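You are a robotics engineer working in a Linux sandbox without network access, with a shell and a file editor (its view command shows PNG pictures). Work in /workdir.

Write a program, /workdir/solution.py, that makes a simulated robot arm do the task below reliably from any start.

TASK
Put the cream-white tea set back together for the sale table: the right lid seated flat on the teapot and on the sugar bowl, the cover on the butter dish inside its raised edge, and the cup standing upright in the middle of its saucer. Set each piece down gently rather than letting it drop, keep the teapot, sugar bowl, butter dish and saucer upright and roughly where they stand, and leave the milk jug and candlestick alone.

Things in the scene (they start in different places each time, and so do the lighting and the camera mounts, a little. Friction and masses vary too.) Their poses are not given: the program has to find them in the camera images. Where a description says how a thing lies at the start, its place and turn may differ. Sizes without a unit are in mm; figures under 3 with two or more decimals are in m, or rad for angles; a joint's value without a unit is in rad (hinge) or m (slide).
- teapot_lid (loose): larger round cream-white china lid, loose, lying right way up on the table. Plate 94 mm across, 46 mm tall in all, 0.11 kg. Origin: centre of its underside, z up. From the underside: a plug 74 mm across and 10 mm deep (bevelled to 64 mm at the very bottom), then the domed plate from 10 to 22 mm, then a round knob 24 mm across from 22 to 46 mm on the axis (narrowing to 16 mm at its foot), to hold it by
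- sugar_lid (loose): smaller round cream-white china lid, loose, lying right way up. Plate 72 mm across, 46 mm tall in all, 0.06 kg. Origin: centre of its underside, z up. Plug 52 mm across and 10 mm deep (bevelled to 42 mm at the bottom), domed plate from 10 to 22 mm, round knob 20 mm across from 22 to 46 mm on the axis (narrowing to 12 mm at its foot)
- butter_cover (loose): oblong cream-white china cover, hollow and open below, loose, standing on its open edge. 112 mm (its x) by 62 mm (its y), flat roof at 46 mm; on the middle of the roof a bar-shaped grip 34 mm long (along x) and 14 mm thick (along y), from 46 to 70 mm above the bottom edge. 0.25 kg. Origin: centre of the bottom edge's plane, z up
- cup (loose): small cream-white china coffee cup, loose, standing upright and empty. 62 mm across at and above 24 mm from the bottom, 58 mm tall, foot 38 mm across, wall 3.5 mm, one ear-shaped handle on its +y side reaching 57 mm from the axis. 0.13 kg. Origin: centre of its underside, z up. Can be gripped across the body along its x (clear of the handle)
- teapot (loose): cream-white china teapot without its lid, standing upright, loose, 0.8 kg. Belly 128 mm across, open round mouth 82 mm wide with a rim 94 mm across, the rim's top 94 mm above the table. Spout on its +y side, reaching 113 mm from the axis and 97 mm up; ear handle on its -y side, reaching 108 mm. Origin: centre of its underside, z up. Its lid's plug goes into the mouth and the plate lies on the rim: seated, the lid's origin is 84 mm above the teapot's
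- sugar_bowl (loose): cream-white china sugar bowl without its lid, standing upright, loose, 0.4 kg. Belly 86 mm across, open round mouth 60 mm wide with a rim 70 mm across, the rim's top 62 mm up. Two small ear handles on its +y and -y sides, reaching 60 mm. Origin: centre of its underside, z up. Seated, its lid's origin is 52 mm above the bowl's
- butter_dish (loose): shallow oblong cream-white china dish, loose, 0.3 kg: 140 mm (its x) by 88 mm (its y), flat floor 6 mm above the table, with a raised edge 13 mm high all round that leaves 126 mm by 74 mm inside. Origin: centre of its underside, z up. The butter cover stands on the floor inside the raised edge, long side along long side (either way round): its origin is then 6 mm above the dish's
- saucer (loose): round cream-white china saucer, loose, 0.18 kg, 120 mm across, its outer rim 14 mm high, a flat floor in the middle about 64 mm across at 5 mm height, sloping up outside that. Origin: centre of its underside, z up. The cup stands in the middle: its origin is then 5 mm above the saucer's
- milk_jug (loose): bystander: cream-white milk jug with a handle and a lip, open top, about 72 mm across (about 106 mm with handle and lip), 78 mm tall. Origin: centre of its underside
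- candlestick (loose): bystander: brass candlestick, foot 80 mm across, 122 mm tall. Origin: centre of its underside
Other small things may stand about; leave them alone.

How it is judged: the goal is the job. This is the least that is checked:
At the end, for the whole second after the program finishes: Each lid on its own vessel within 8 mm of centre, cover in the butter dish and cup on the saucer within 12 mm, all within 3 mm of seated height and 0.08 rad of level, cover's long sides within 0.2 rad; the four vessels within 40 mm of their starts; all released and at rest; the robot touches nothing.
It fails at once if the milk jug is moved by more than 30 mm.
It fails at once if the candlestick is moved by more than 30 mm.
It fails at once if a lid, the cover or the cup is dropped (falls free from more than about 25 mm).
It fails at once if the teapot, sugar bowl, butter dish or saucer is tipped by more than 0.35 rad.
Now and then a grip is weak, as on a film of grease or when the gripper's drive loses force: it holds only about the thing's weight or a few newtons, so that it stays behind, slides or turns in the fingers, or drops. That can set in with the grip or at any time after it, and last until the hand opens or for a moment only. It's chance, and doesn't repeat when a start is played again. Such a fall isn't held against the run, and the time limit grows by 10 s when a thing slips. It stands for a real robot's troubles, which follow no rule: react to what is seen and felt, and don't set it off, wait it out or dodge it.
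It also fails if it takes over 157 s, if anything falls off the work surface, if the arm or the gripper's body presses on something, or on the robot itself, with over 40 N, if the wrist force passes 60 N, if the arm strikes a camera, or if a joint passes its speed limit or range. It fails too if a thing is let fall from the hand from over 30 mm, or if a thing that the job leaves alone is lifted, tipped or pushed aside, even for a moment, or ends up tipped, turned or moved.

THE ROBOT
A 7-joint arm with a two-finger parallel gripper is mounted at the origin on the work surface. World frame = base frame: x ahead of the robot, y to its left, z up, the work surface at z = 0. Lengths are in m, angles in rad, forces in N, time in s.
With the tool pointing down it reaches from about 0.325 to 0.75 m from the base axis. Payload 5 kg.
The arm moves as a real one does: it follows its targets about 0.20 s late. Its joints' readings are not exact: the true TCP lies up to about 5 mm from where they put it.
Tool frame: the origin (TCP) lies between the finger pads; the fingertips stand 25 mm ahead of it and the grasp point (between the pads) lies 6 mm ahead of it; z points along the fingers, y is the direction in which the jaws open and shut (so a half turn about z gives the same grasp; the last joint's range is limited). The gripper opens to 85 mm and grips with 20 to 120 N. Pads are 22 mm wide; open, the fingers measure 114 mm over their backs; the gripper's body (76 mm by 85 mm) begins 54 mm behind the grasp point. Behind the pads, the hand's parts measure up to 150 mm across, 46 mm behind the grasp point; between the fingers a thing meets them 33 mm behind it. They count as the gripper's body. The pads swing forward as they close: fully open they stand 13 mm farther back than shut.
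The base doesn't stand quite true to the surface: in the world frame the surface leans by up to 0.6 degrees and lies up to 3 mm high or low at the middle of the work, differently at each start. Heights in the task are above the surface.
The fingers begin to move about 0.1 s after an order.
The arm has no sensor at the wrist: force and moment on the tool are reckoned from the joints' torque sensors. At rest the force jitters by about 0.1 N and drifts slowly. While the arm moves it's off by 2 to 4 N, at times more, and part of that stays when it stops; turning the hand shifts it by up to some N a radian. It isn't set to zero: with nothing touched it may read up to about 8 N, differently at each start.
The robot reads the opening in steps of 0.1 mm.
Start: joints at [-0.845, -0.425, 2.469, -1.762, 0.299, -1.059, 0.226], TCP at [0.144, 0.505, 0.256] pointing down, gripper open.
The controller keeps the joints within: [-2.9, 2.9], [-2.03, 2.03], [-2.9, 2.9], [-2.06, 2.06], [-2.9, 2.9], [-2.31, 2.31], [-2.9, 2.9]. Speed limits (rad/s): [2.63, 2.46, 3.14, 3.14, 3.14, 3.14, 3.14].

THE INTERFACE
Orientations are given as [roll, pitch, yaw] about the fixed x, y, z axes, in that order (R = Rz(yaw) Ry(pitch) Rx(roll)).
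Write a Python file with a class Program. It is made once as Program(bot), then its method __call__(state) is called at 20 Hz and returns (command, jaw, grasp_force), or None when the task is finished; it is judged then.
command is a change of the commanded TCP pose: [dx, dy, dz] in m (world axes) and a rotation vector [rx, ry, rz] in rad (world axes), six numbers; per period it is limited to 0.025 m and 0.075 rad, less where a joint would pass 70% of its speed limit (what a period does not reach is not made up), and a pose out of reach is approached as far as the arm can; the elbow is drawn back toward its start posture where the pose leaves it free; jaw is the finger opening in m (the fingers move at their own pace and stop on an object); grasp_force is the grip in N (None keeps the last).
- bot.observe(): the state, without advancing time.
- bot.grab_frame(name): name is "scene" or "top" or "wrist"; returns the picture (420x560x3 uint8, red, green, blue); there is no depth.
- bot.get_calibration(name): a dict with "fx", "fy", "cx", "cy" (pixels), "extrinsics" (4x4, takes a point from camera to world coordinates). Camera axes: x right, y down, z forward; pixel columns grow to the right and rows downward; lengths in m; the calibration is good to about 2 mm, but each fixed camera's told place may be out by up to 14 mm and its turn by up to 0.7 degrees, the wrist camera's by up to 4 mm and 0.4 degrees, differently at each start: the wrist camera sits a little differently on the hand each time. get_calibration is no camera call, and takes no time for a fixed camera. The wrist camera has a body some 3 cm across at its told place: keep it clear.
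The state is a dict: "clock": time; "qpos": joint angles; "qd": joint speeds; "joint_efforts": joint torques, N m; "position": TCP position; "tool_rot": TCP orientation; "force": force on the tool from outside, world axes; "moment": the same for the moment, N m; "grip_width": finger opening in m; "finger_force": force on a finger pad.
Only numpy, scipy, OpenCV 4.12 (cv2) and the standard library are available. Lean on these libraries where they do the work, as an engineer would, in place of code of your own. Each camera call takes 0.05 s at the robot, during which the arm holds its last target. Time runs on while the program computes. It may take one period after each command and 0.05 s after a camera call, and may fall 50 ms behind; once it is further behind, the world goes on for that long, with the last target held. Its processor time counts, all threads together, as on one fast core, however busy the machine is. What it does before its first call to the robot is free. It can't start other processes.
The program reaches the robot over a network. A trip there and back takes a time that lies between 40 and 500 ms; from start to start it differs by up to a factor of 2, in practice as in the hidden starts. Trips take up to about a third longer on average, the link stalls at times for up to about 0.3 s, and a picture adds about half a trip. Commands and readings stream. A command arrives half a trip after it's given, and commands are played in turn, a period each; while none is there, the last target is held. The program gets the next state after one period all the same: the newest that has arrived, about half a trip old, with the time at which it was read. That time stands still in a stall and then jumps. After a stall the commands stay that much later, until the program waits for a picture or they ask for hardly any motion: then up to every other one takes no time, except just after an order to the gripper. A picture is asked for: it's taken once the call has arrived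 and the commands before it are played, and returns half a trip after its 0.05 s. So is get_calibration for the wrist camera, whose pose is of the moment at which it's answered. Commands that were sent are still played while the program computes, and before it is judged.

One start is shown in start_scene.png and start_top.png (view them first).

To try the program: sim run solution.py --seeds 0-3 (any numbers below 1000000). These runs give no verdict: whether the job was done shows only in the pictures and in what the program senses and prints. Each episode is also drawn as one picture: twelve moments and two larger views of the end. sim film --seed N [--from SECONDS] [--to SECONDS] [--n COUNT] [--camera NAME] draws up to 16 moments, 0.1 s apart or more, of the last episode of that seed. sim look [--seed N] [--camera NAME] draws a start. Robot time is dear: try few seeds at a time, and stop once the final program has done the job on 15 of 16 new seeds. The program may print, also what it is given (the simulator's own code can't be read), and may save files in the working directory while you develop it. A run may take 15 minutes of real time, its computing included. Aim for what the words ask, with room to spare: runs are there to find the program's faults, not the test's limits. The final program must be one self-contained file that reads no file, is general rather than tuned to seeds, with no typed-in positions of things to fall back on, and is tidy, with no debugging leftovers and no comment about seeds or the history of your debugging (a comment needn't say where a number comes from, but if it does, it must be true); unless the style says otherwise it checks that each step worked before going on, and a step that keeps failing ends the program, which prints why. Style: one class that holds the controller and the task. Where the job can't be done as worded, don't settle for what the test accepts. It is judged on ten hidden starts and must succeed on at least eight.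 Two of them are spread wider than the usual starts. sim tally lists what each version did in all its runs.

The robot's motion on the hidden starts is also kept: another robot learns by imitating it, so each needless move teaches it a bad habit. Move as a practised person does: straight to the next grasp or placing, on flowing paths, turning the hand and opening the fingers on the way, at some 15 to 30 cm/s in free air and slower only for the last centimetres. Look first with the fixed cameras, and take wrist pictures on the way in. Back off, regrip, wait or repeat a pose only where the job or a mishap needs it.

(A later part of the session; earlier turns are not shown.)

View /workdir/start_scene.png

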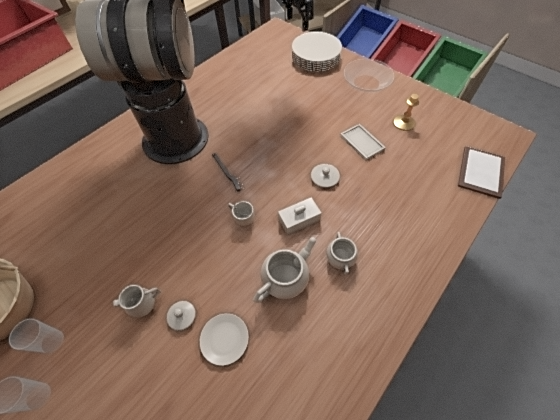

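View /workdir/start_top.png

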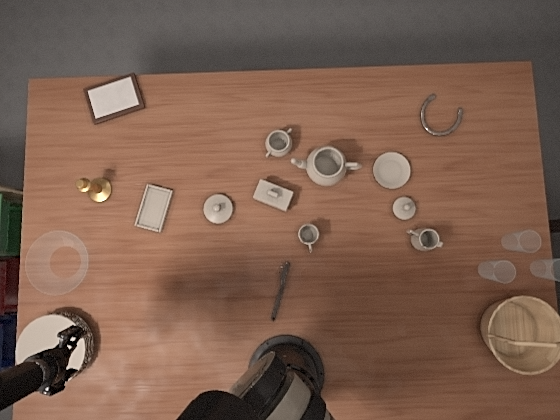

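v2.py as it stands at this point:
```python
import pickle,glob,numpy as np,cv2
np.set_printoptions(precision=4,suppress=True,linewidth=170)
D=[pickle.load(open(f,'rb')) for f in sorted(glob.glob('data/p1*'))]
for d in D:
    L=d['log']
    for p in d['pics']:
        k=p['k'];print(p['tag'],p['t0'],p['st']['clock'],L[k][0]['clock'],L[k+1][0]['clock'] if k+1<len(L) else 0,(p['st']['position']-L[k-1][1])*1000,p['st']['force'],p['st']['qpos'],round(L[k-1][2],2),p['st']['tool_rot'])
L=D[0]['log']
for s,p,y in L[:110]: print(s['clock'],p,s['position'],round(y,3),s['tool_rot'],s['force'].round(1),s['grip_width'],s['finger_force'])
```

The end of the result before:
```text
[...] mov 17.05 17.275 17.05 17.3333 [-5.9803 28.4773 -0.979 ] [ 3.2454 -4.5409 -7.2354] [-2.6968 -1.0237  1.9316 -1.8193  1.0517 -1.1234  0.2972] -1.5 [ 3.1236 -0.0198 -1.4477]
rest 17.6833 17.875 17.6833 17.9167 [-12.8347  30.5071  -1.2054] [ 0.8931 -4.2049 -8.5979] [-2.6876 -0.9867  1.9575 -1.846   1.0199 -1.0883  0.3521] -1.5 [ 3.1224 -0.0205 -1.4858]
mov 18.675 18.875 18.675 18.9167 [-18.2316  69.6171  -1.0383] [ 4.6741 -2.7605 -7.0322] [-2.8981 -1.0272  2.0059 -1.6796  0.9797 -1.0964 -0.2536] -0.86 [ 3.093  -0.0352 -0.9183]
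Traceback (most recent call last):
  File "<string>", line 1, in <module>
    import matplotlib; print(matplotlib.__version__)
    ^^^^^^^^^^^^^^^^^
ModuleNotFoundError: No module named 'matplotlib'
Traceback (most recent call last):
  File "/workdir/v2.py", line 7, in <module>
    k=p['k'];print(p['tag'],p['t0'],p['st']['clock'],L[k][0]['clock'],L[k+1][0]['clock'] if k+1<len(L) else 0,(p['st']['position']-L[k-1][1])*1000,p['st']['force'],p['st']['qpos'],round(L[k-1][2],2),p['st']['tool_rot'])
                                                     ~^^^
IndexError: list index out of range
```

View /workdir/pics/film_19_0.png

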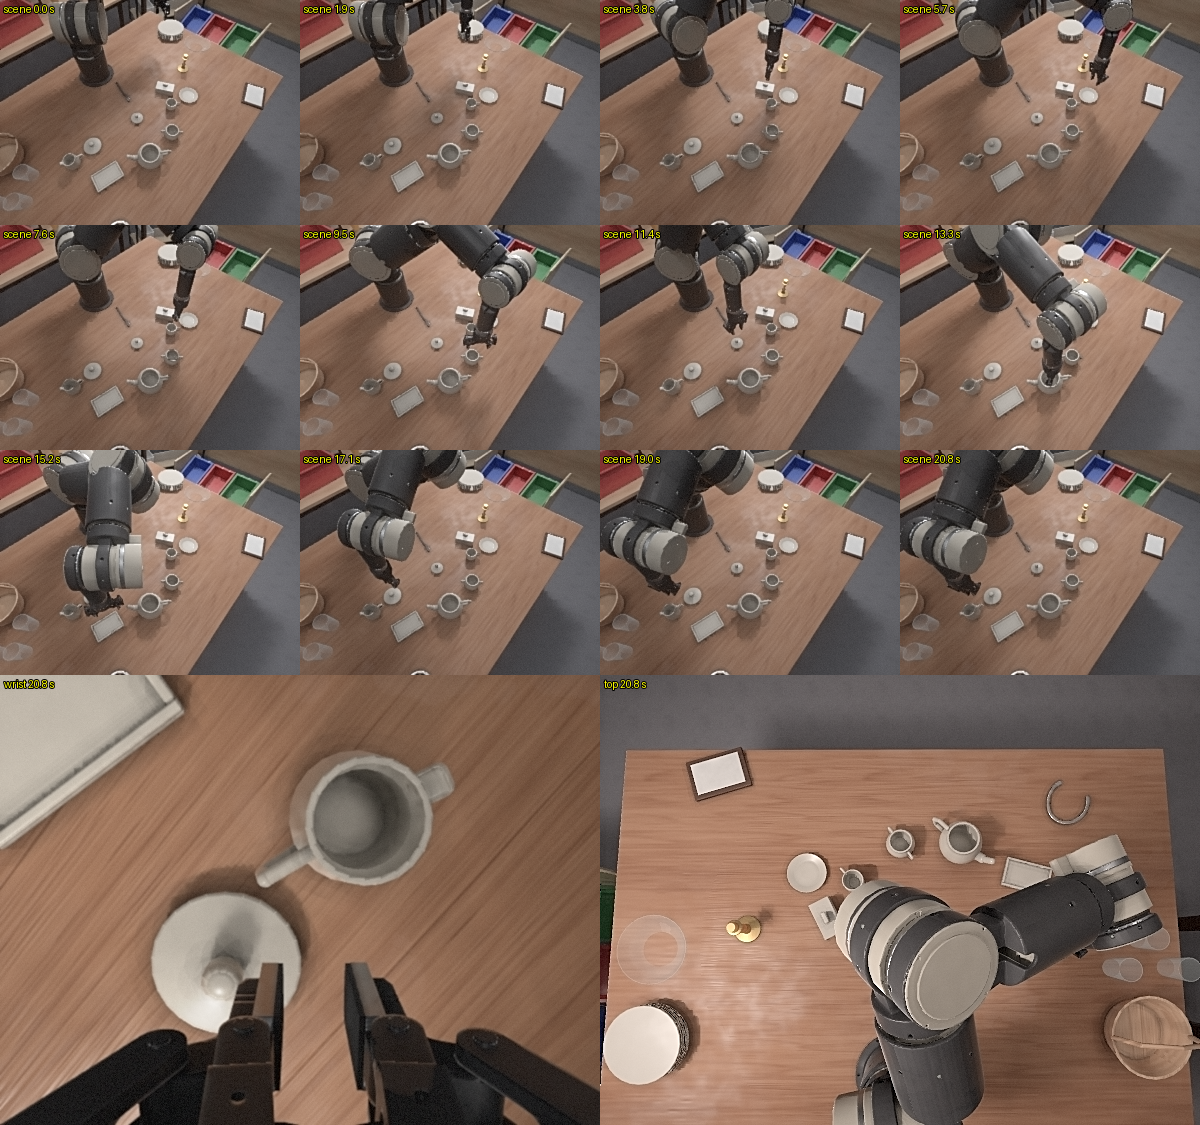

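```bash
cd /workdir; cat > v2.py <<'E'
import pickle,glob,numpy as np,cv2
np.set_printoptions(precision=4,suppress=True,linewidth=190)
D=[pickle.load(open(f,'rb')) for f in sorted(glob.glob('data/p1*'))]
L=D[0]['log']
for s,p,y in L[:75]: print(s['clock'],p,s['position'],round(y,3),s['tool_rot'],s['force'].round(1),round(s['grip_width'],4),s['finger_force'])
print()
for s,p,y in L[195:]: print(s['clock'],((s['position']-p)*1000).round(1),round(y,3),s['tool_rot'],s['qpos'].round(3),s['force'].round(1))
E
python3 v2.py
cat > kin.py <<'E'
import pickle,glob,numpy as np
from scipy.spatial.transform import Rotation as R
from scipy.optimize import least_squares
np.set_printoptions(precision=4,suppress=True,linewidth=190)
D=[pickle.load(open(f,'rb')) for f in sorted(glob.glob('data/p1*'))]
S=[s for d in D for s,_,_ in d['log'][::3]]
Q=np.array([s['qpos'] for s in S]);P=np.array([s['position'] for s in S]);RR=R.from_euler('xyz',[s['tool_rot'] for s in S])
import itertools
def fk(x,sg,Q):
    r=R.from_rotvec([0,0,x[0]]);p=np.zeros((len(Q),3))
    for i in range(7):
        ax=np.array([0,0,1.]) if i%2==0 else np.array([0,sg[i//2],0.])
        r=r*R.from_rotvec(Q[:,i:i+1]*ax)
        p=p+r.apply(x[2+3*i:5+3*i])
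    return p,r*R.from_rotvec([0,0,x[1]])
for sg in itertools.product((1,-1),repeat=3):
  for a in (0,1.57,3.14,-1.57):
    def res(x):
        p,r=fk(x,sg,Q);return np.r_[(p-P).ravel(),(r*RR.inv()).as_rotvec().ravel()*.3,x[2:]*1e-3]
    o=least_squares(res,np.r_[a,0.1,np.zeros(21)],max_nfev=15)
    if o.cost<0.05:print(sg,o.cost,o.x[:2],o.x[2:].reshape(7,3))
E
python3 kin.py
```

```text
0.0 [0.1444 0.5042 0.256 ] [0.144  0.5046 0.2562] 1.292 [3.1415 0.0005 1.293 ] [ 2.8  3.7 -6. ] 0.0854 0.0
0.7 [0.1458 0.5029 0.2557] [0.1439 0.5046 0.2562] 1.288 [3.1415 0.0005 1.293 ] [ 2.7  3.6 -6. ] 0.0854 0.0
0.7167 [0.148  0.5008 0.2551] [0.144  0.5046 0.2562] 1.282 [3.1415 0.0005 1.293 ] [ 2.8  3.6 -6. ] 0.0854 0.0
0.7917 [0.151  0.498  0.2542] [0.144  0.5046 0.2562] 1.274 [3.1415 0.0005 1.2929] [ 2.8  3.7 -6. ] 0.0854 0.0
0.8417 [0.1548 0.4944 0.2532] [0.1439 0.5046 0.2562] 1.263 [3.1415 0.0005 1.293 ] [ 2.8  3.6 -6.1] 0.0854 0.0
0.8833 [0.1593 0.4901 0.252 ] [0.144  0.5046 0.2562] 1.251 [3.1416 0.0004 1.293 ] [ 2.7  3.6 -6. ] 0.0851 0.0
0.9417 [0.1645 0.4852 0.2506] [0.1441 0.5044 0.2561] 1.236 [3.1416 0.0007 1.2926] [ 2.7  3.4 -5.8] 0.0851 0.0
1.0 [0.1703 0.4797 0.249 ] [0.1448 0.5035 0.2556] 1.22 [3.1414 0.0009 1.2902] [ 2.8  4.4 -6.1] 0.0851 0.0
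1.05 [0.1767 0.4736 0.2472] [0.1462 0.502  0.255 ] 1.202 [3.1412 0.001  1.286 ] [ 2.6  4.6 -6.1] 0.0851 0.0
1.1 [0.1838 0.467  0.2453] [0.1484 0.4998 0.2543] 1.183 [3.141  0.0012 1.2797] [ 2.1  4.4 -6.2] 0.0851 0.0
1.15 [0.1913 0.4599 0.2432] [0.1514 0.497  0.2535] 1.162 [3.141  0.0012 1.2712] [ 2.2  4.5 -6.8] 0.0851 0.0
1.1917 [0.1993 0.4524 0.241 ] [0.1546 0.4941 0.2527] 1.14 [3.1409 0.001  1.2627] [ 2.1  5.4 -6.3] 0.0851 0.0
1.25 [0.2077 0.4444 0.2387] [0.16   0.4894 0.2515] 1.117 [3.1411 0.0006 1.2484] [ 2.1  3.8 -5.8] 0.0851 0.0
1.3 [0.2165 0.436  0.2363] [0.1652 0.4846 0.2503] 1.093 [3.1415 0.0003 1.2342] [ 1.   4.3 -5.1] 0.0851 0.0
1.35 [0.2257 0.4274 0.2338] [0.171  0.4793 0.2489] 1.067 [-3.1412 -0.0001  1.2183] [ 1.3  3.9 -6. ] 0.0851 0.0
1.4 [0.2352 0.4184 0.2312] [0.1774 0.4735 0.2474] 1.041 [-3.1407 -0.0003  1.2009] [ 1.9  6.4 -7.6] 0.0851 0.0
1.45 [0.245  0.4092 0.2286] [0.1843 0.4671 0.2456] 1.014 [-3.1404 -0.0006  1.182 ] [ 2.3  4.8 -6.6] 0.0851 0.0
1.5 [0.255  0.3997 0.2258] [0.1917 0.4603 0.2437] 0.987 [-3.1402 -0.0007  1.1621] [ 2.1  5.7 -6.7] 0.0851 0.0
1.5417 [0.2651 0.3901 0.2231] [0.1982 0.4542 0.242 ] 0.959 [-3.1403 -0.0009  1.1447] [ 1.2  4.2 -6.3] 0.0851 0.0
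1.6 [0.2755 0.3803 0.2202] [0.208  0.4453 0.2395] 0.93 [-3.1407 -0.0012  1.1191] [ 2.6  5.9 -7.1] 0.0851 0.0
1.6417 [0.2859 0.3705 0.2174] [0.2152 0.4386 0.2376] 0.901 [-3.1405 -0.0014  1.0996] [ 4.1  4.5 -6.1] 0.0851 0.0
1.6917 [0.2964 0.3606 0.2145] [0.224  0.4303 0.2352] 0.872 [-3.14   -0.0013  1.0747] [ 1.4  4.6 -7. ] 0.0851 0.0
1.75 [0.3069 0.3506 0.2116] [0.2347 0.4202 0.2323] 0.843 [-3.1395 -0.0014  1.0447] [ 3.1  5.3 -8.1] 0.0851 0.0
1.8 [0.3174 0.3407 0.2088] [0.2442 0.4112 0.2297] 0.814 [-3.139  -0.0015  1.0185] [ 2.9  3.7 -6.7] 0.0851 0.0
1.85 [0.3278 0.3309 0.2059] [0.254  0.4021 0.227 ] 0.786 [-3.1385 -0.0015  0.9915] [ 3.1  3.9 -6.6] 0.0851 0.0
1.9 [0.3381 0.3211 0.2031] [0.264  0.3927 0.2244] 0.757 [-3.1379 -0.0017  0.9641] [ 3.3  3.8 -6.8] 0.0851 0.0
1.95 [0.3483 0.3115 0.2003] [0.2741 0.3833 0.2217] 0.729 [-3.1372 -0.0018  0.936 ] [ 3.7  5.5 -7.2] 0.0851 0.0
1.9917 [0.3583 0.3021 0.1976] [0.2826 0.3753 0.2194] 0.701 [-3.1367 -0.002   0.9124] [ 3.6  4.7 -7.3] 0.0851 0.0
2.05 [0.3681 0.2928 0.1949] [0.2947 0.3639 0.2162] 0.675 [-3.1364 -0.002   0.8788] [ 3.8  4.1 -7. ] 0.0851 0.0
2.1 [0.3775 0.2839 0.1923] [0.3052 0.3541 0.2134] 0.648 [-3.1367 -0.002   0.8498] [ 2.2  3.9 -7.4] 0.0851 0.0
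2.15 [0.3867 0.2752 0.1898] [0.3159 0.3441 0.2106] 0.623 [-3.1375 -0.0022  0.8204] [ 2.9  5.  -7.4] 0.0851 0.0
2.2 [0.3956 0.2668 0.1874] [0.3266 0.3341 0.2078] 0.599 [-3.1385 -0.0023  0.7909] [ 2.6  4.9 -6.4] 0.0851 0.0
2.25 [0.404  0.2589 0.1851] [0.3371 0.3241 0.2049] 0.575 [-3.1394 -0.0021  0.762 ] [ 2.6  3.9 -5.9] 0.0851 0.0
2.3 [0.412  0.2513 0.1829] [0.3471 0.3138 0.2019] 0.553 [-3.1402 -0.001   0.7336] [ 2.6  5.  -6.5] 0.0851 0.0
2.35 [0.4195 0.2442 0.1809] [0.3569 0.3039 0.1991] 0.533 [-3.1407 -0.0004  0.7057] [ 4.2  2.4 -8.3] 0.0851 0.0
2.4 [0.4265 0.2376 0.179 ] [0.3667 0.2945 0.1964] 0.513 [-3.1409 -0.0004  0.6785] [ 3.3  3.9 -7.7] 0.0851 0.0
2.4417 [0.433  0.2315 0.1772] [0.3747 0.287  0.1944] 0.495 [-3.1409 -0.0006  0.6563] [ 3.9  3.8 -6.7] 0.0851 0.0
2.5 [0.4388 0.226  0.1756] [0.3855 0.2766 0.1915] 0.479 [-3.141  -0.0007  0.6262] [ 4.3  2.8 -8.2] 0.0851 0.0
2.55 [0.444  0.2211 0.1742] [0.3943 0.268  0.1891] 0.465 [-3.1413 -0.0007  0.6014] [ 4.5  3.  -6.3] 0.0851 0.0
2.6 [0.4485 0.2168 0.173 ] [0.4028 0.2598 0.1868] 0.453 [-3.1415 -0.0006  0.5777] [ 4.5  3.1 -7.3] 0.0851 0.0
2.65 [0.4523 0.2132 0.1719] [0.4108 0.2519 0.1846] 0.442 [ 3.1413 -0.0005  0.5552] [ 4.8  2.8 -7. ] 0.0851 0.0
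2.7 [0.4553 0.2104 0.1711] [0.4183 0.2445 0.1825] 0.434 [ 3.141  -0.0004  0.5341] [ 3.6  2.6 -7.7] 0.0851 0.0
2.75 [0.4575 0.2083 0.1705] [0.4253 0.2376 0.1805] 0.428 [ 3.1406 -0.0003  0.5144] [ 3.8  2.4 -6.7] 0.0851 0.0
2.8 [0.4588 0.207  0.1701] [0.4317 0.2312 0.1787] 0.424 [ 3.1403 -0.0001  0.4963] [ 4.3  2.4 -6.9] 0.0851 0.0
2.8417 [0.4593 0.2066 0.17  ] [0.4366 0.2264 0.1773] 0.423 [ 3.1401 -0.0001  0.4825] [ 3.9  2.  -6.7] 0.0851 0.0
2.9 [0.4593 0.2066 0.17  ] [0.4429 0.2203 0.1755] 0.423 [ 3.1398 -0.0004  0.4652] [ 5.1  2.5 -6.5] 0.0851 0.0
3.1583 [0.4593 0.2066 0.17  ] [0.4579 0.2064 0.1709] 0.423 [ 3.1401 -0.0004  0.4244] [ 5.7  1.9 -7.7] 0.0851 0.0
3.2083 [0.4593 0.2066 0.17  ] [0.4585 0.2065 0.1707] 0.423 [ 3.1406 -0.0005  0.4238] [ 5.6  1.9 -7.4] 0.0851 0.0
3.25 [0.4593 0.2066 0.17  ] [0.4586 0.207  0.1706] 0.423 [ 3.1412 -0.0006  0.4241] [ 5.6  1.8 -6.8] 0.0851 0.0
3.3083 [0.4593 0.2066 0.17  ] [0.4586 0.2077 0.1707] 0.423 [-3.1412 -0.0008  0.425 ] [ 5.3  1.9 -7. ] 0.0851 0.0
3.3583 [0.4593 0.2066 0.17  ] [0.4586 0.2081 0.1707] 0.423 [-3.1407 -0.001   0.4254] [ 5.   1.6 -6.8] 0.0851 0.0
3.4083 [0.4593 0.2066 0.17  ] [0.4586 0.2084 0.1707] 0.423 [-3.1404 -0.0011  0.4258] [ 4.8  1.7 -6.8] 0.0851 0.0
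3.4583 [0.4593 0.2066 0.17  ] [0.4587 0.2085 0.1707] 0.423 [-3.1402 -0.0011  0.4257] [ 4.8  1.8 -6.7] 0.0851 0.0
3.5083 [0.4603 0.207  0.17  ] [0.4588 0.2083 0.1707] 0.428 [-3.1403 -0.001   0.4254] [ 4.7  2.  -6.8] 0.0851 0.0
3.7583 [0.4631 0.2083 0.17  ] [0.4592 0.207  0.1702] 0.445 [ 3.1416 -0.      0.4231] [ 4.5  2.3 -7.4] 0.0851 0.0
3.8083 [0.4676 0.2102 0.17  ] [0.4593 0.2069 0.1701] 0.471 [3.1415 0.     0.423 ] [ 4.5  2.1 -7.4] 0.0851 0.0
3.8583 [0.4735 0.2128 0.17  ] [0.4593 0.2069 0.1701] 0.506 [3.1415 0.0001 0.423 ] [ 4.5  2.  -7.2] 0.0851 0.0
3.9083 [0.4806 0.2159 0.17  ] [0.4594 0.207  0.1702] 0.547 [-3.1414  0.      0.4239] [ 4.6  2.1 -7.5] 0.0836 0.0
3.9583 [0.4887 0.2195 0.17  ] [0.4597 0.2076 0.1703] 0.595 [-3.1407 -0.0001  0.427 ] [ 3.8  1.9 -7.1] 0.0773 0.0
4.0 [0.4977 0.2234 0.17  ] [0.4605 0.2085 0.1704] 0.647 [-3.1401 -0.0003  0.4336] [ 3.2  2.4 -6.8] 0.0716 0.0
4.0583 [0.5073 0.2276 0.17  ] [0.463  0.2103 0.1708] 0.704 [-3.1398 -0.0009  0.4513] [ 3.2  3.  -6.7] 0.0634 0.0
4.1083 [0.5173 0.232  0.17  ] [0.4665 0.2126 0.1711] 0.762 [-3.1395 -0.0016  0.4739] [ 3.6  2.  -6.6] 0.0562 0.0
4.1583 [0.5275 0.2365 0.17  ] [0.4712 0.2152 0.1713] 0.822 [-3.1391 -0.002   0.5028] [ 3.6  2.8 -6.5] 0.0486 0.0
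4.2083 [0.5376 0.2409 0.17  ] [0.4771 0.218  0.1714] 0.881 [-3.139  -0.0022  0.5377] [ 4.   3.  -7.2] 0.0452 0.0
4.2583 [0.5476 0.2453 0.17  ] [0.4841 0.221  0.1714] 0.94 [-3.1392 -0.0023  0.5784] [ 4.9  1.2 -6.8] 0.045 0.0
4.3083 [0.5572 0.2495 0.17  ] [0.4921 0.2243 0.1714] 0.996 [-3.1395 -0.0023  0.624 ] [ 3.6  2.1 -8.5] 0.045 0.0
4.3583 [0.5662 0.2535 0.17  ] [0.5009 0.2278 0.1714] 1.048 [-3.1397 -0.0022  0.6736] [ 2.3  1.9 -8.5] 0.045 0.0
4.4 [0.5743 0.257  0.17  ] [0.5086 0.2309 0.1713] 1.096 [-3.14   -0.002   0.7174] [ 2.3  2.4 -7.7] 0.045 0.0
4.4583 [0.5814 0.2601 0.17  ] [0.5199 0.2354 0.1712] 1.138 [-3.1403 -0.0017  0.781 ] [ 4.1  2.4 -6. ] 0.045 0.0
4.5 [0.5873 0.2627 0.17  ] [0.5281 0.2386 0.171 ] 1.172 [-3.1404 -0.0014  0.8273] [ 3.1  2.2 -6. ] 0.045 0.0
4.5583 [0.5918 0.2647 0.17  ] [0.5395 0.243  0.1707] 1.198 [-3.1406 -0.001   0.8919] [ 2.9  3.7 -7.2] 0.045 0.0
4.6083 [0.5946 0.2659 0.17  ] [0.549  0.2467 0.1704] 1.215 [-3.1407 -0.0004  0.9457] [ 1.3  4.  -6.6] 0.045 0.0
4.65 [0.5956 0.2664 0.17  ] [0.5566 0.2496 0.17  ] 1.221 [-3.1407  0.0001  0.9886] [ 2.   2.9 -7.3] 0.045 0.0
4.7083 [0.5956 0.2664 0.17  ] [0.5665 0.2533 0.1694] 1.221 [-3.1406  0.0009  1.0444] [ 3.   3.8 -5.2] 0.045 0.0
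4.95 [0.5956 0.2664 0.17  ] [0.5915 0.2615 0.1663] 1.221 [-3.1394  0.0052  1.1858] [ 2.   4.3 -7.9] 0.045 0.0

12.3917 [-78.1  49.7   1.6] 0.303 [-3.1403 -0.003   0.0605] [-2.495 -0.573  2.67  -1.781  0.331 -0.863 -0.038] [ 3.   1.1 -7.1]
12.425 [-82.2  51.9   1.5] 0.338 [-3.1407 -0.0028  0.0829] [-2.52  -0.59   2.682 -1.748  0.328 -0.877 -0.065] [ 4.6  1.4 -7.5]
12.4833 [-79.6  49.9   1.4] 0.372 [-3.1411 -0.0023  0.1235] [-2.564 -0.62   2.701 -1.688  0.321 -0.904 -0.115] [ 6.6  1.8 -5.8]
12.5417 [-75.9  47.3   1.1] 0.403 [-3.1414 -0.0018  0.1654] [-2.607 -0.651  2.719 -1.624  0.315 -0.932 -0.165] [ 4.4  1.9 -6.4]
12.5917 [-73.3  45.3   0.9] 0.432 [-3.1415 -0.0014  0.2017] [-2.642 -0.679  2.734 -1.568  0.31  -0.958 -0.208] [ 4.5  2.9 -6.6]
12.6417 [-69.6  42.8   0.7] 0.458 [-3.1415 -0.001   0.238 ] [-2.675 -0.707  2.747 -1.51   0.305 -0.984 -0.251] [ 4.1  2.5 -6.5]
12.6833 [-66.9  40.9   0.4] 0.479 [-3.1414 -0.0007  0.2678] [-2.702 -0.731  2.757 -1.462  0.301 -1.007 -0.285] [ 3.9  1.4 -6.8]
12.7417 [-59.4  36.    0.1] 0.497 [-3.1411 -0.0003  0.3083] [-2.736 -0.764  2.77  -1.394  0.297 -1.038 -0.332] [ 4.7  3.1 -6.2]
12.7917 [-52.9  31.7  -0.3] 0.511 [-3.1408 -0.      0.3414] [-2.763 -0.793  2.778 -1.336  0.295 -1.065 -0.37 ] [ 5.5  2.9 -7.6]
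12.8417 [-45.4  26.7  -0.7] 0.519 [-3.1405  0.0004  0.3724] [-2.787 -0.821  2.783 -1.281  0.295 -1.092 -0.407] [ 4.4  2.1 -6.4]
12.8917 [-37.   20.7  -1.1] 0.522 [-3.1413  0.0013  0.4016] [-2.808 -0.848  2.786 -1.227  0.295 -1.117 -0.442] [ 4.4  1.6 -6.4]
12.9417 [-28.6  15.   -1.7] 0.522 [-3.1413  0.0022  0.4276] [-2.825 -0.874  2.786 -1.178  0.298 -1.141 -0.473] [ 4.6  1.1 -6.3]
13.175 [-6.7 -0.7 -6.4] 0.522 [-3.1398  0.009   0.5005] [-2.867 -0.959  2.766 -1.032  0.324 -1.212 -0.568] [ 4.   3.  -6.3]
13.2167 [-5.4 -1.4 -6.7] 0.522 [-3.1396  0.0097  0.506 ] [-2.868 -0.964  2.764 -1.023  0.326 -1.217 -0.575] [ 4.2  2.3 -6.8]
13.275 [-4.  -1.1 -5.8] 0.522 [-3.1392  0.0087  0.512 ] [-2.869 -0.967  2.762 -1.015  0.328 -1.222 -0.581] [ 3.4  1.2 -7.7]
13.325 [-2.7 -0.5 -3.9] 0.522 [-3.1394  0.0057  0.5157] [-2.869 -0.966  2.761 -1.011  0.33  -1.224 -0.584] [ 2.6  1.3 -7.1]
13.3667 [-1.7 -0.1 -1.9] 0.522 [-3.1401  0.0025  0.5178] [-2.869 -0.964  2.761 -1.008  0.331 -1.226 -0.586] [ 2.8  1.8 -6.7]
13.4083 [-0.7  0.2  0.1] 0.522 [-3.1409 -0.0005  0.5192] [-2.868 -0.962  2.76  -1.007  0.332 -1.227 -0.588] [ 2.2  2.8 -6.7]
13.4667 [0.3 0.4 2.3] 0.522 [ 3.1411 -0.0039  0.5204] [-2.868 -0.959  2.758 -1.005  0.333 -1.227 -0.589] [ 1.9  2.9 -6.9]
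13.525 [1.2 1.3 3.4] 0.518 [ 3.1404 -0.0054  0.5211] [-2.867 -0.959  2.756 -1.004  0.334 -1.228 -0.59 ] [ 2.2  3.4 -6.5]
13.7667 [1.7 3.3 0.7] 0.506 [ 3.1415 -0.0009  0.522 ] [-2.866 -0.965  2.752 -1.003  0.338 -1.229 -0.593] [ 4.   2.7 -7. ]
13.8167 [3.4 6.7 0.1] 0.486 [-3.1415  0.0002  0.522 ] [-2.865 -0.966  2.751 -1.003  0.339 -1.229 -0.594] [ 4.1  2.7 -6.5]
13.8583 [ 5.8 11.2 -0.3] 0.46 [-3.1413  0.0007  0.522 ] [-2.865 -0.967  2.751 -1.003  0.339 -1.229 -0.594] [ 3.9  2.9 -6.1]
13.9167 [ 8.8 16.7 -0.4] 0.428 [-3.1412  0.0008  0.5217] [-2.865 -0.967  2.75  -1.003  0.34  -1.229 -0.594] [ 3.7  3.2 -6.1]
13.9667 [12.4 23.2 -0.3] 0.39 [-3.141   0.0004  0.5205] [-2.865 -0.967  2.749 -1.003  0.341 -1.229 -0.594] [ 3.4  3.5 -5.9]
14.0083 [16.4 30.3 -0.1] 0.347 [-3.1408 -0.0001  0.5161] [-2.865 -0.967  2.748 -1.003  0.343 -1.229 -0.591] [ 4.4  3.9 -6. ]
14.0583 [20.  37.3  0. ] 0.3 [-3.1403  0.      0.5071] [-2.865 -0.967  2.743 -1.005  0.347 -1.229 -0.586] [ 3.9  4.7 -6.2]
14.1083 [23.4 44.  -0.1] 0.25 [-3.1402  0.0002  0.4925] [-2.865 -0.967  2.736 -1.009  0.353 -1.227 -0.579] [ 4.3  4.2 -6.1]
14.1583 [26.7 50.1 -0.1] 0.196 [-3.1403  0.0001  0.4722] [-2.866 -0.967  2.727 -1.014  0.361 -1.225 -0.569] [ 4.9  4.2 -6.4]
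14.2083 [29.5 55.3  0. ] 0.14 [-3.1404  0.      0.4459] [-2.867 -0.967  2.715 -1.021  0.372 -1.222 -0.557] [ 5.   3.9 -7. ]
14.2667 [31.5 58.5  0.5] 0.082 [-3.1405 -0.0006  0.4079] [-2.87  -0.967  2.697 -1.029  0.388 -1.219 -0.54 ] [ 4.4  3.3 -6.9]
14.3167 [33.6 61.9  1. ] 0.023 [-3.1405 -0.0012  0.3701] [-2.873 -0.968  2.679 -1.037  0.404 -1.217 -0.524] [ 5.   2.9 -6.3]
14.3667 [35.3 64.7  1.4] -0.036 [-3.1403 -0.0018  0.3277] [-2.876 -0.97   2.657 -1.044  0.424 -1.215 -0.506] [ 5.5  3.  -6.6]
14.4167 [36.6 66.9  1.8] -0.096 [-3.1398 -0.0025  0.2816] [-2.878 -0.973  2.632 -1.052  0.448 -1.214 -0.489] [ 5.9  2.1 -6.4]
14.4667 [37.6 68.5  2.2] -0.155 [-3.1392 -0.0031  0.232 ] [-2.881 -0.979  2.602 -1.059  0.475 -1.214 -0.471] [ 5.7  2.1 -6.4]
14.5167 [38.6 69.3  2.5] -0.213 [-3.1389 -0.0048  0.1795] [-2.884 -0.987  2.568 -1.065  0.508 -1.215 -0.454] [ 5.5  2.2 -6.4]
14.5583 [39.7 71.2  2.8] -0.269 [-3.1381 -0.0053  0.1339] [-2.886 -0.995  2.535 -1.069  0.54  -1.218 -0.441] [ 4.6  1.4 -7.9]
14.6167 [38.3 69.3  3.2] -0.323 [-3.1359 -0.0054  0.0679] [-2.888 -1.012  2.481 -1.073  0.592 -1.226 -0.426] [ 5.7  1.2 -7.3]
14.6667 [37.5 68.4  3.8] -0.373 [-3.1327 -0.0057  0.0097] [-2.891 -1.032  2.425 -1.074  0.649 -1.239 -0.419] [ 6.7  3.1 -6.6]
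14.7083 [36.7 68.5  4.3] -0.42 [-3.1292 -0.0053 -0.0397] [-2.892 -1.054  2.369 -1.074  0.707 -1.255 -0.418] [ 4.4  1.4 -7. ]
14.7667 [33.1 64.1  5.2] -0.463 [-3.1271 -0.0039 -0.1089] [-2.895 -1.094  2.274 -1.071  0.8   -1.285 -0.422] [ 6.3  2.3 -5.6]
14.8167 [29.6 59.   4.8] -0.501 [-3.1351 -0.0017 -0.1672] [-2.896 -1.134  2.19  -1.072  0.877 -1.31  -0.423] [ 5.6  0.1 -5.5]
14.8667 [25.  52.9  2.1] -0.533 [ 3.132   0.0022 -0.2217] [-2.898 -1.172  2.121 -1.078  0.934 -1.326 -0.417] [ 5.6 -1.5 -5.4]
14.9083 [20.7 50.2 -2. ] -0.559 [ 3.1208  0.0066 -0.2642] [-2.898 -1.198  2.081 -1.088  0.968 -1.333 -0.407] [ 5.5 -2.  -6.9]
14.9667 [14.2 48.  -7.7] -0.578 [ 3.1139  0.0111 -0.3192] [-2.898 -1.221  2.048 -1.107  1.001 -1.336 -0.387] [ 4.8 -0.3 -7. ]
15.0167 [  9.4  47.3 -10.1] -0.59 [ 3.1139  0.0116 -0.3632] [-2.898 -1.228  2.032 -1.124  1.019 -1.336 -0.367] [ 5.7 -0.1 -8. ]
15.0583 [ 5.7 45.8 -9.8] -0.595 [ 3.1155  0.0088 -0.398 ] [-2.898 -1.228  2.023 -1.138  1.029 -1.335 -0.349] [ 4.6 -0.9 -7. ]
15.1167 [ 1.5 42.2 -7.2] -0.595 [ 3.1177  0.0002 -0.4429] [-2.898 -1.222  2.014 -1.157  1.038 -1.33  -0.325] [ 4.3 -0.3 -6.6]
15.35 [-9.4 32.7  0.6] -0.595 [ 3.1238 -0.0217 -0.5537] [-2.898 -1.202  1.998 -1.202  1.048 -1.313 -0.26 ] [ 5.4 -1.7 -7.1]
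15.4083 [-10.5  32.1  -0. ] -0.595 [ 3.1236 -0.0216 -0.563 ] [-2.898 -1.202  1.998 -1.205  1.049 -1.311 -0.254] [ 4.9 -1.8 -7.3]
15.4583 [-11.3  31.8  -0.7] -0.595 [ 3.1229 -0.0211 -0.5679] [-2.898 -1.203  1.998 -1.207  1.049 -1.311 -0.251] [ 4.8 -1.5 -7. ]
15.5167 [-11.8  31.3  -1.3] -0.595 [ 3.1219 -0.0213 -0.5725] [-2.898 -1.203  1.998 -1.209  1.048 -1.309 -0.247] [ 4.4 -1.9 -6.8]
15.5583 [-12.2  30.8  -1.7] -0.595 [ 3.1205 -0.0211 -0.5744] [-2.898 -1.203  1.999 -1.21   1.046 -1.307 -0.245] [ 4.9 -2.4 -6.9]
15.6083 [-12.7  30.7  -2.2] -0.595 [ 3.1197 -0.0202 -0.5754] [-2.898 -1.202  2.002 -1.211  1.044 -1.306 -0.243] [ 5.3 -2.1 -6.8]
15.6583 [-12.8  31.   -2.4] -0.595 [ 3.1203 -0.0196 -0.5759] [-2.898 -1.201  2.005 -1.211  1.042 -1.304 -0.242] [ 6.  -1.8 -7.3]
15.7167 [-11.8  30.9  -2.2] -0.6 [ 3.1212 -0.0198 -0.5763] [-2.898 -1.199  2.006 -1.212  1.04  -1.304 -0.241] [ 6.2 -1.5 -7. ]
15.9583 [-9.  29.8 -1. ] -0.614 [ 3.1218 -0.0216 -0.5773] [-2.898 -1.196  2.007 -1.212  1.038 -1.303 -0.24 ] [ 5.2 -1.2 -7.4]
16.0083 [-4.7 28.7 -1.1] -0.637 [ 3.1218 -0.0215 -0.5773] [-2.898 -1.196  2.008 -1.212  1.038 -1.303 -0.24 ] [ 5.1 -1.  -7.4]
16.0583 [ 1.  27.2 -1.2] -0.667 [ 3.1218 -0.0213 -0.5773] [-2.898 -1.196  2.008 -1.213  1.038 -1.303 -0.24 ] [ 5.3 -1.1 -7.4]
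16.1083 [ 7.8 25.2 -1.2] -0.705 [ 3.1218 -0.0212 -0.5782] [-2.898 -1.196  2.008 -1.213  1.038 -1.302 -0.239] [ 5.4 -1.1 -7.3]
16.1583 [15.  22.7 -1.6] -0.748 [ 3.1215 -0.0205 -0.5818] [-2.898 -1.196  2.008 -1.215  1.038 -1.302 -0.237] [ 5.7 -0.8 -7.4]
16.2083 [21.7 19.7 -2.1] -0.796 [ 3.1208 -0.0194 -0.5908] [-2.898 -1.196  2.007 -1.221  1.039 -1.301 -0.234] [ 5.9 -1.4 -6.9]
16.2583 [28.2 16.8 -2.6] -0.848 [ 3.1206 -0.0186 -0.6064] [-2.896 -1.196  2.003 -1.233  1.042 -1.299 -0.227] [ 5.3 -1.6 -5.8]
16.3 [34.9 13.9 -2.9] -0.903 [ 3.1197 -0.0185 -0.6242] [-2.892 -1.194  1.999 -1.246  1.044 -1.296 -0.219] [ 5.5 -2.1 -6.7]
16.3583 [39.6 11.7 -3.1] -0.96 [ 3.1179 -0.0184 -0.6548] [-2.884 -1.191  1.994 -1.27   1.046 -1.291 -0.203] [ 4.3 -2.6 -6.3]
16.4 [45.7 10.  -3.2] -1.019 [ 3.1175 -0.0183 -0.6812] [-2.876 -1.187  1.99  -1.292  1.048 -1.286 -0.188] [ 4.8 -2.6 -7.2]
16.4 [56.8  7.  -3.2] -1.078 [ 3.1175 -0.0183 -0.6812] [-2.876 -1.187  1.99  -1.292  1.048 -1.286 -0.188] [ 4.8 -2.6 -7.2]
16.5083 [52.   8.8 -3.1] -1.137 [ 3.1166 -0.0189 -0.7668] [-2.85  -1.17   1.982 -1.359  1.05  -1.267 -0.138] [ 6.9 -1.5 -7.4]
16.5583 [54.3  8.7 -2.9] -1.194 [ 3.117  -0.0192 -0.813 ] [-2.837 -1.16   1.979 -1.395  1.05  -1.256 -0.11 ] [ 5.4 -2.3 -6.8]
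16.6083 [56.6  9.  -2.4] -1.249 [ 3.1184 -0.0195 -0.8563] [-2.824 -1.149  1.976 -1.429  1.05  -1.246 -0.083] [ 4.7 -1.6 -7.1]
16.6583 [58.7  9.2 -1.8] -1.301 [ 3.1199 -0.0201 -0.9   ] [-2.812 -1.138  1.973 -1.462  1.05  -1.237 -0.056] [ 4.4 -2.1 -6.8]
16.7083 [59.3  9.3 -1.4] -1.349 [ 3.1209 -0.0208 -0.9473] [-2.801 -1.128  1.97  -1.495  1.05  -1.227 -0.026] [ 4.7 -1.6 -7.1]
16.7583 [57.8  9.5 -1.4] -1.392 [ 3.1211 -0.0209 -0.9988] [-2.789 -1.118  1.965 -1.53   1.051 -1.216  0.006] [ 4.8 -2.2 -7.8]
16.8083 [54.5 10.2 -1.4] -1.43 [ 3.1208 -0.0208 -1.0526] [-2.777 -1.108  1.961 -1.567  1.052 -1.205  0.039] [ 5.  -3.2 -7.3]
16.85 [51.6 11.  -1.5] -1.46 [ 3.1206 -0.0208 -1.0981] [-2.767 -1.099  1.957 -1.597  1.052 -1.197  0.068] [ 4.  -2.6 -5.4]
16.9083 [43.9 13.1 -1.4] -1.483 [ 3.1204 -0.0208 -1.161 ] [-2.754 -1.088  1.951 -1.639  1.053 -1.185  0.107] [ 4.5 -4.6 -7.1]
16.9583 [36.7 15.3 -1.4] -1.498 [ 3.1204 -0.0209 -1.2133] [-2.743 -1.078  1.946 -1.673  1.054 -1.174  0.141] [ 2.6 -4.8 -7.3]
17.0083 [28.3 17.7 -1.3] -1.503 [ 3.1205 -0.021  -1.2631] [-2.732 -1.068  1.942 -1.705  1.054 -1.164  0.173] [ 3.5 -5.  -5.7]
17.05 [21.  19.9 -1.2] -1.503 [ 3.1207 -0.021  -1.3019] [-2.724 -1.059  1.939 -1.729  1.054 -1.157  0.198] [ 3.6 -2.3 -5.1]
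17.3333 [-8.8 29.3 -0.7] -1.503 [ 3.1242 -0.0198 -1.4636] [-2.694 -1.018  1.932 -1.829  1.05  -1.119  0.309] [ 2.7 -4.3 -7.4]
17.3833 [-10.1  29.5  -0.6] -1.503 [ 3.1246 -0.0202 -1.4721] [-2.692 -1.015  1.932 -1.833  1.049 -1.116  0.316] [ 3.2 -4.9 -7.1]
17.4333 [-11.1  29.6  -0.6] -1.503 [ 3.1243 -0.0207 -1.4777] [-2.692 -1.014  1.932 -1.836  1.048 -1.114  0.321] [ 2.9 -5.1 -7. ]
17.475 [-11.8  29.5  -0.8] -1.503 [ 3.1232 -0.0213 -1.4809] [-2.691 -1.014  1.932 -1.838  1.047 -1.113  0.324] [ 2.4 -5.7 -7.4]
17.5333 [-12.8  29.2  -1.3] -1.503 [ 3.1208 -0.0223 -1.4839] [-2.691 -1.014  1.934 -1.84   1.045 -1.11   0.328] [ 2.2 -5.9 -8.1]
17.5833 [-13.4  29.2  -1.8] -1.503 [ 3.1189 -0.0229 -1.4852] [-2.691 -1.013  1.937 -1.841  1.042 -1.108  0.331] [ 2.  -5.5 -8.4]
17.6333 [-13.8  29.4  -2.2] -1.503 [ 3.1178 -0.0229 -1.4857] [-2.69  -1.01   1.94  -1.842  1.038 -1.104  0.335] [ 1.7 -5.3 -8.8]
17.6833 [-13.8  31.1  -2.3] -1.495 [ 3.1178 -0.0224 -1.4858] [-2.689 -1.006  1.944 -1.843  1.035 -1.101  0.338] [ 1.4 -5.4 -8.6]
17.9167 [-12.7  36.4  -1. ] -1.475 [ 3.1234 -0.0199 -1.4855] [-2.687 -0.983  1.96  -1.847  1.017 -1.086  0.354] [ 1.2 -4.1 -8.5]
17.9667 [-12.5  43.   -0.9] -1.444 [ 3.1242 -0.0193 -1.4855] [-2.687 -0.98   1.962 -1.847  1.015 -1.085  0.356] [ 1.4 -4.3 -8.1]
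18.025 [-12.6  51.4  -0.8] -1.403 [ 3.1243 -0.0194 -1.4855] [-2.687 -0.979  1.963 -1.847  1.014 -1.083  0.358] [ 1.7 -4.3 -7.8]
18.075 [-12.8  60.9  -0.9] -1.354 [ 3.1231 -0.0204 -1.4842] [-2.687 -0.978  1.964 -1.847  1.012 -1.082  0.358] [ 1.9 -3.7 -7.6]
18.125 [-13.4  71.3  -1.3] -1.3 [ 3.1207 -0.0215 -1.4796] [-2.688 -0.978  1.967 -1.847  1.008 -1.079  0.356] [ 2.  -3.2 -7.7]
18.175 [-13.6  81.7  -1.8] -1.242 [ 3.118  -0.0223 -1.468 ] [-2.691 -0.976  1.973 -1.845  1.002 -1.076  0.349] [ 2.2 -2.5 -8.1]
18.225 [-13.4  91.1  -2.2] -1.183 [ 3.116  -0.0228 -1.4488] [-2.697 -0.973  1.981 -1.839  0.994 -1.071  0.336] [ 1.2 -3.1 -7.7]
18.275 [-13.   98.7  -2.5] -1.123 [ 3.1148 -0.0228 -1.422 ] [-2.709 -0.966  1.994 -1.831  0.981 -1.065  0.318] [ 2.8 -2.4 -7.4]
18.3167 [-12.8 105.5  -2.6] -1.065 [ 3.1146 -0.0221 -1.3943] [-2.723 -0.96   2.007 -1.821  0.969 -1.059  0.297] [ 2.5 -3.8 -7.2]
18.375 [-12.3 107.6  -2.5] -1.011 [ 3.1158 -0.0205 -1.3479] [-2.748 -0.949  2.029 -1.804  0.95  -1.052  0.259] [ 2.5 -1.9 -5.9]
18.425 [-12.  108.3  -2.2] -0.963 [ 3.1179 -0.0192 -1.3024] [-2.774 -0.939  2.048 -1.787  0.933 -1.046  0.22 ] [ 2.2 -2.2 -5.9]
18.4667 [-11.6 108.1  -1.8] -0.922 [ 3.1204 -0.0184 -1.261 ] [-2.798 -0.932  2.064 -1.77   0.919 -1.043  0.183] [ 3.8 -2.3 -5.9]
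18.525 [-10.4 102.9  -0.9] -0.89 [ 3.129  -0.0171 -1.2006] [-2.833 -0.928  2.08  -1.744  0.912 -1.046  0.119] [ 3.9 -3.  -5.9]
18.5667 [-9.9 99.8  0.6] -0.87 [ 3.1379 -0.0162 -1.1611] [-2.856 -0.934  2.077 -1.726  0.922 -1.057  0.062] [ 4.2 -1.8 -6.6]
18.625 [-11.6  90.4   2.9] -0.863 [ 3.1414 -0.0215 -1.1126] [-2.879 -0.954  2.055 -1.706  0.946 -1.078 -0.019] [ 2.8 -0.5 -7.7]
18.675 [-15.2  80.6   3.6] -0.863 [ 3.13   -0.0305 -1.071 ] [-2.891 -0.978  2.032 -1.694  0.96  -1.089 -0.084] [ 3.7 -2.3 -5.9]
18.9167 [-17.6  69.4  -0.4] -0.863 [ 3.0941 -0.0362 -0.9022] [-2.898 -1.026  2.005 -1.679  0.98  -1.096 -0.27 ] [ 5.3 -3.  -6.7]
18.975 [-16.6  69.    1.2] -0.863 [ 3.0972 -0.0387 -0.8876] [-2.898 -1.022  2.004 -1.678  0.981 -1.096 -0.286] [ 4.7 -3.5 -7.2]
19.025 [-15.8  68.7   2.6] -0.863 [ 3.1003 -0.0413 -0.8801] [-2.898 -1.019  2.002 -1.678  0.982 -1.096 -0.294] [ 4.9 -3.3 -7.1]
19.075 [-15.1  68.5   3.8] -0.863 [ 3.1028 -0.0436 -0.8754] [-2.898 -1.016  2.001 -1.678  0.982 -1.096 -0.299] [ 5.  -3.6 -7.2]
19.125 [-14.6  68.4   4.5] -0.863 [ 3.1043 -0.045  -0.8724] [-2.898 -1.014  2.    -1.678  0.983 -1.096 -0.303] [ 4.9 -2.7 -6.8]
19.175 [-14.5  68.2   4.8] -0.863 [ 3.1047 -0.0456 -0.8704] [-2.898 -1.013  2.    -1.677  0.983 -1.096 -0.305] [ 4.7 -2.2 -7.2]
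19.225 [-14.4  68.1   4.7] -0.863 [ 3.1044 -0.0458 -0.8691] [-2.898 -1.014  2.    -1.677  0.983 -1.096 -0.306] [ 4.9 -2.1 -7.1]
(1, -1, -1) 1.7584003965814015e-07 [-0.      3.1418] [[ 0.      0.0552  0.3626]
 [ 0.      0.0552  0.2106]
 [-0.     -0.0478  0.2106]
 [-0.     -0.0478  0.1701]
 [ 0.     -0.0346  0.1701]
 [-0.     -0.0346  0.1739]
 [ 0.     -0.      0.1739]]
(-1, 1, 1) 1.7584003965814177e-07 [3.1416 0.0002] [[-0.     -0.0552  0.3626]
 [-0.     -0.0552  0.2106]
 [ 0.      0.0478  0.2106]
 [ 0.      0.0478  0.1701]
 [-0.      0.0346  0.1701]
 [ 0.      0.0346  0.1739]
 [-0.      0.      0.1739]]
(-1, 1, 1) 1.7584003965814018e-07 [3.1416 0.0002] [[-0.     -0.0552  0.3626]
 [-0.     -0.0552  0.2106]
 [ 0.      0.0478  0.2106]
 [ 0.      0.0478  0.1701]
 [-0.      0.0346  0.1701]
 [ 0.      0.0346  0.1739]
 [-0.      0.      0.1739]]
(-1, 1, 1) 1.758400396581401e-07 [-3.1416  0.0002] [[-0.     -0.0552  0.3626]
 [-0.     -0.0552  0.2106]
 [ 0.      0.0478  0.2106]
 [ 0.      0.0478  0.1701]
 [-0.      0.0346  0.1701]
 [ 0.      0.0346  0.1739]
 [-0.      0.      0.1739]]
```

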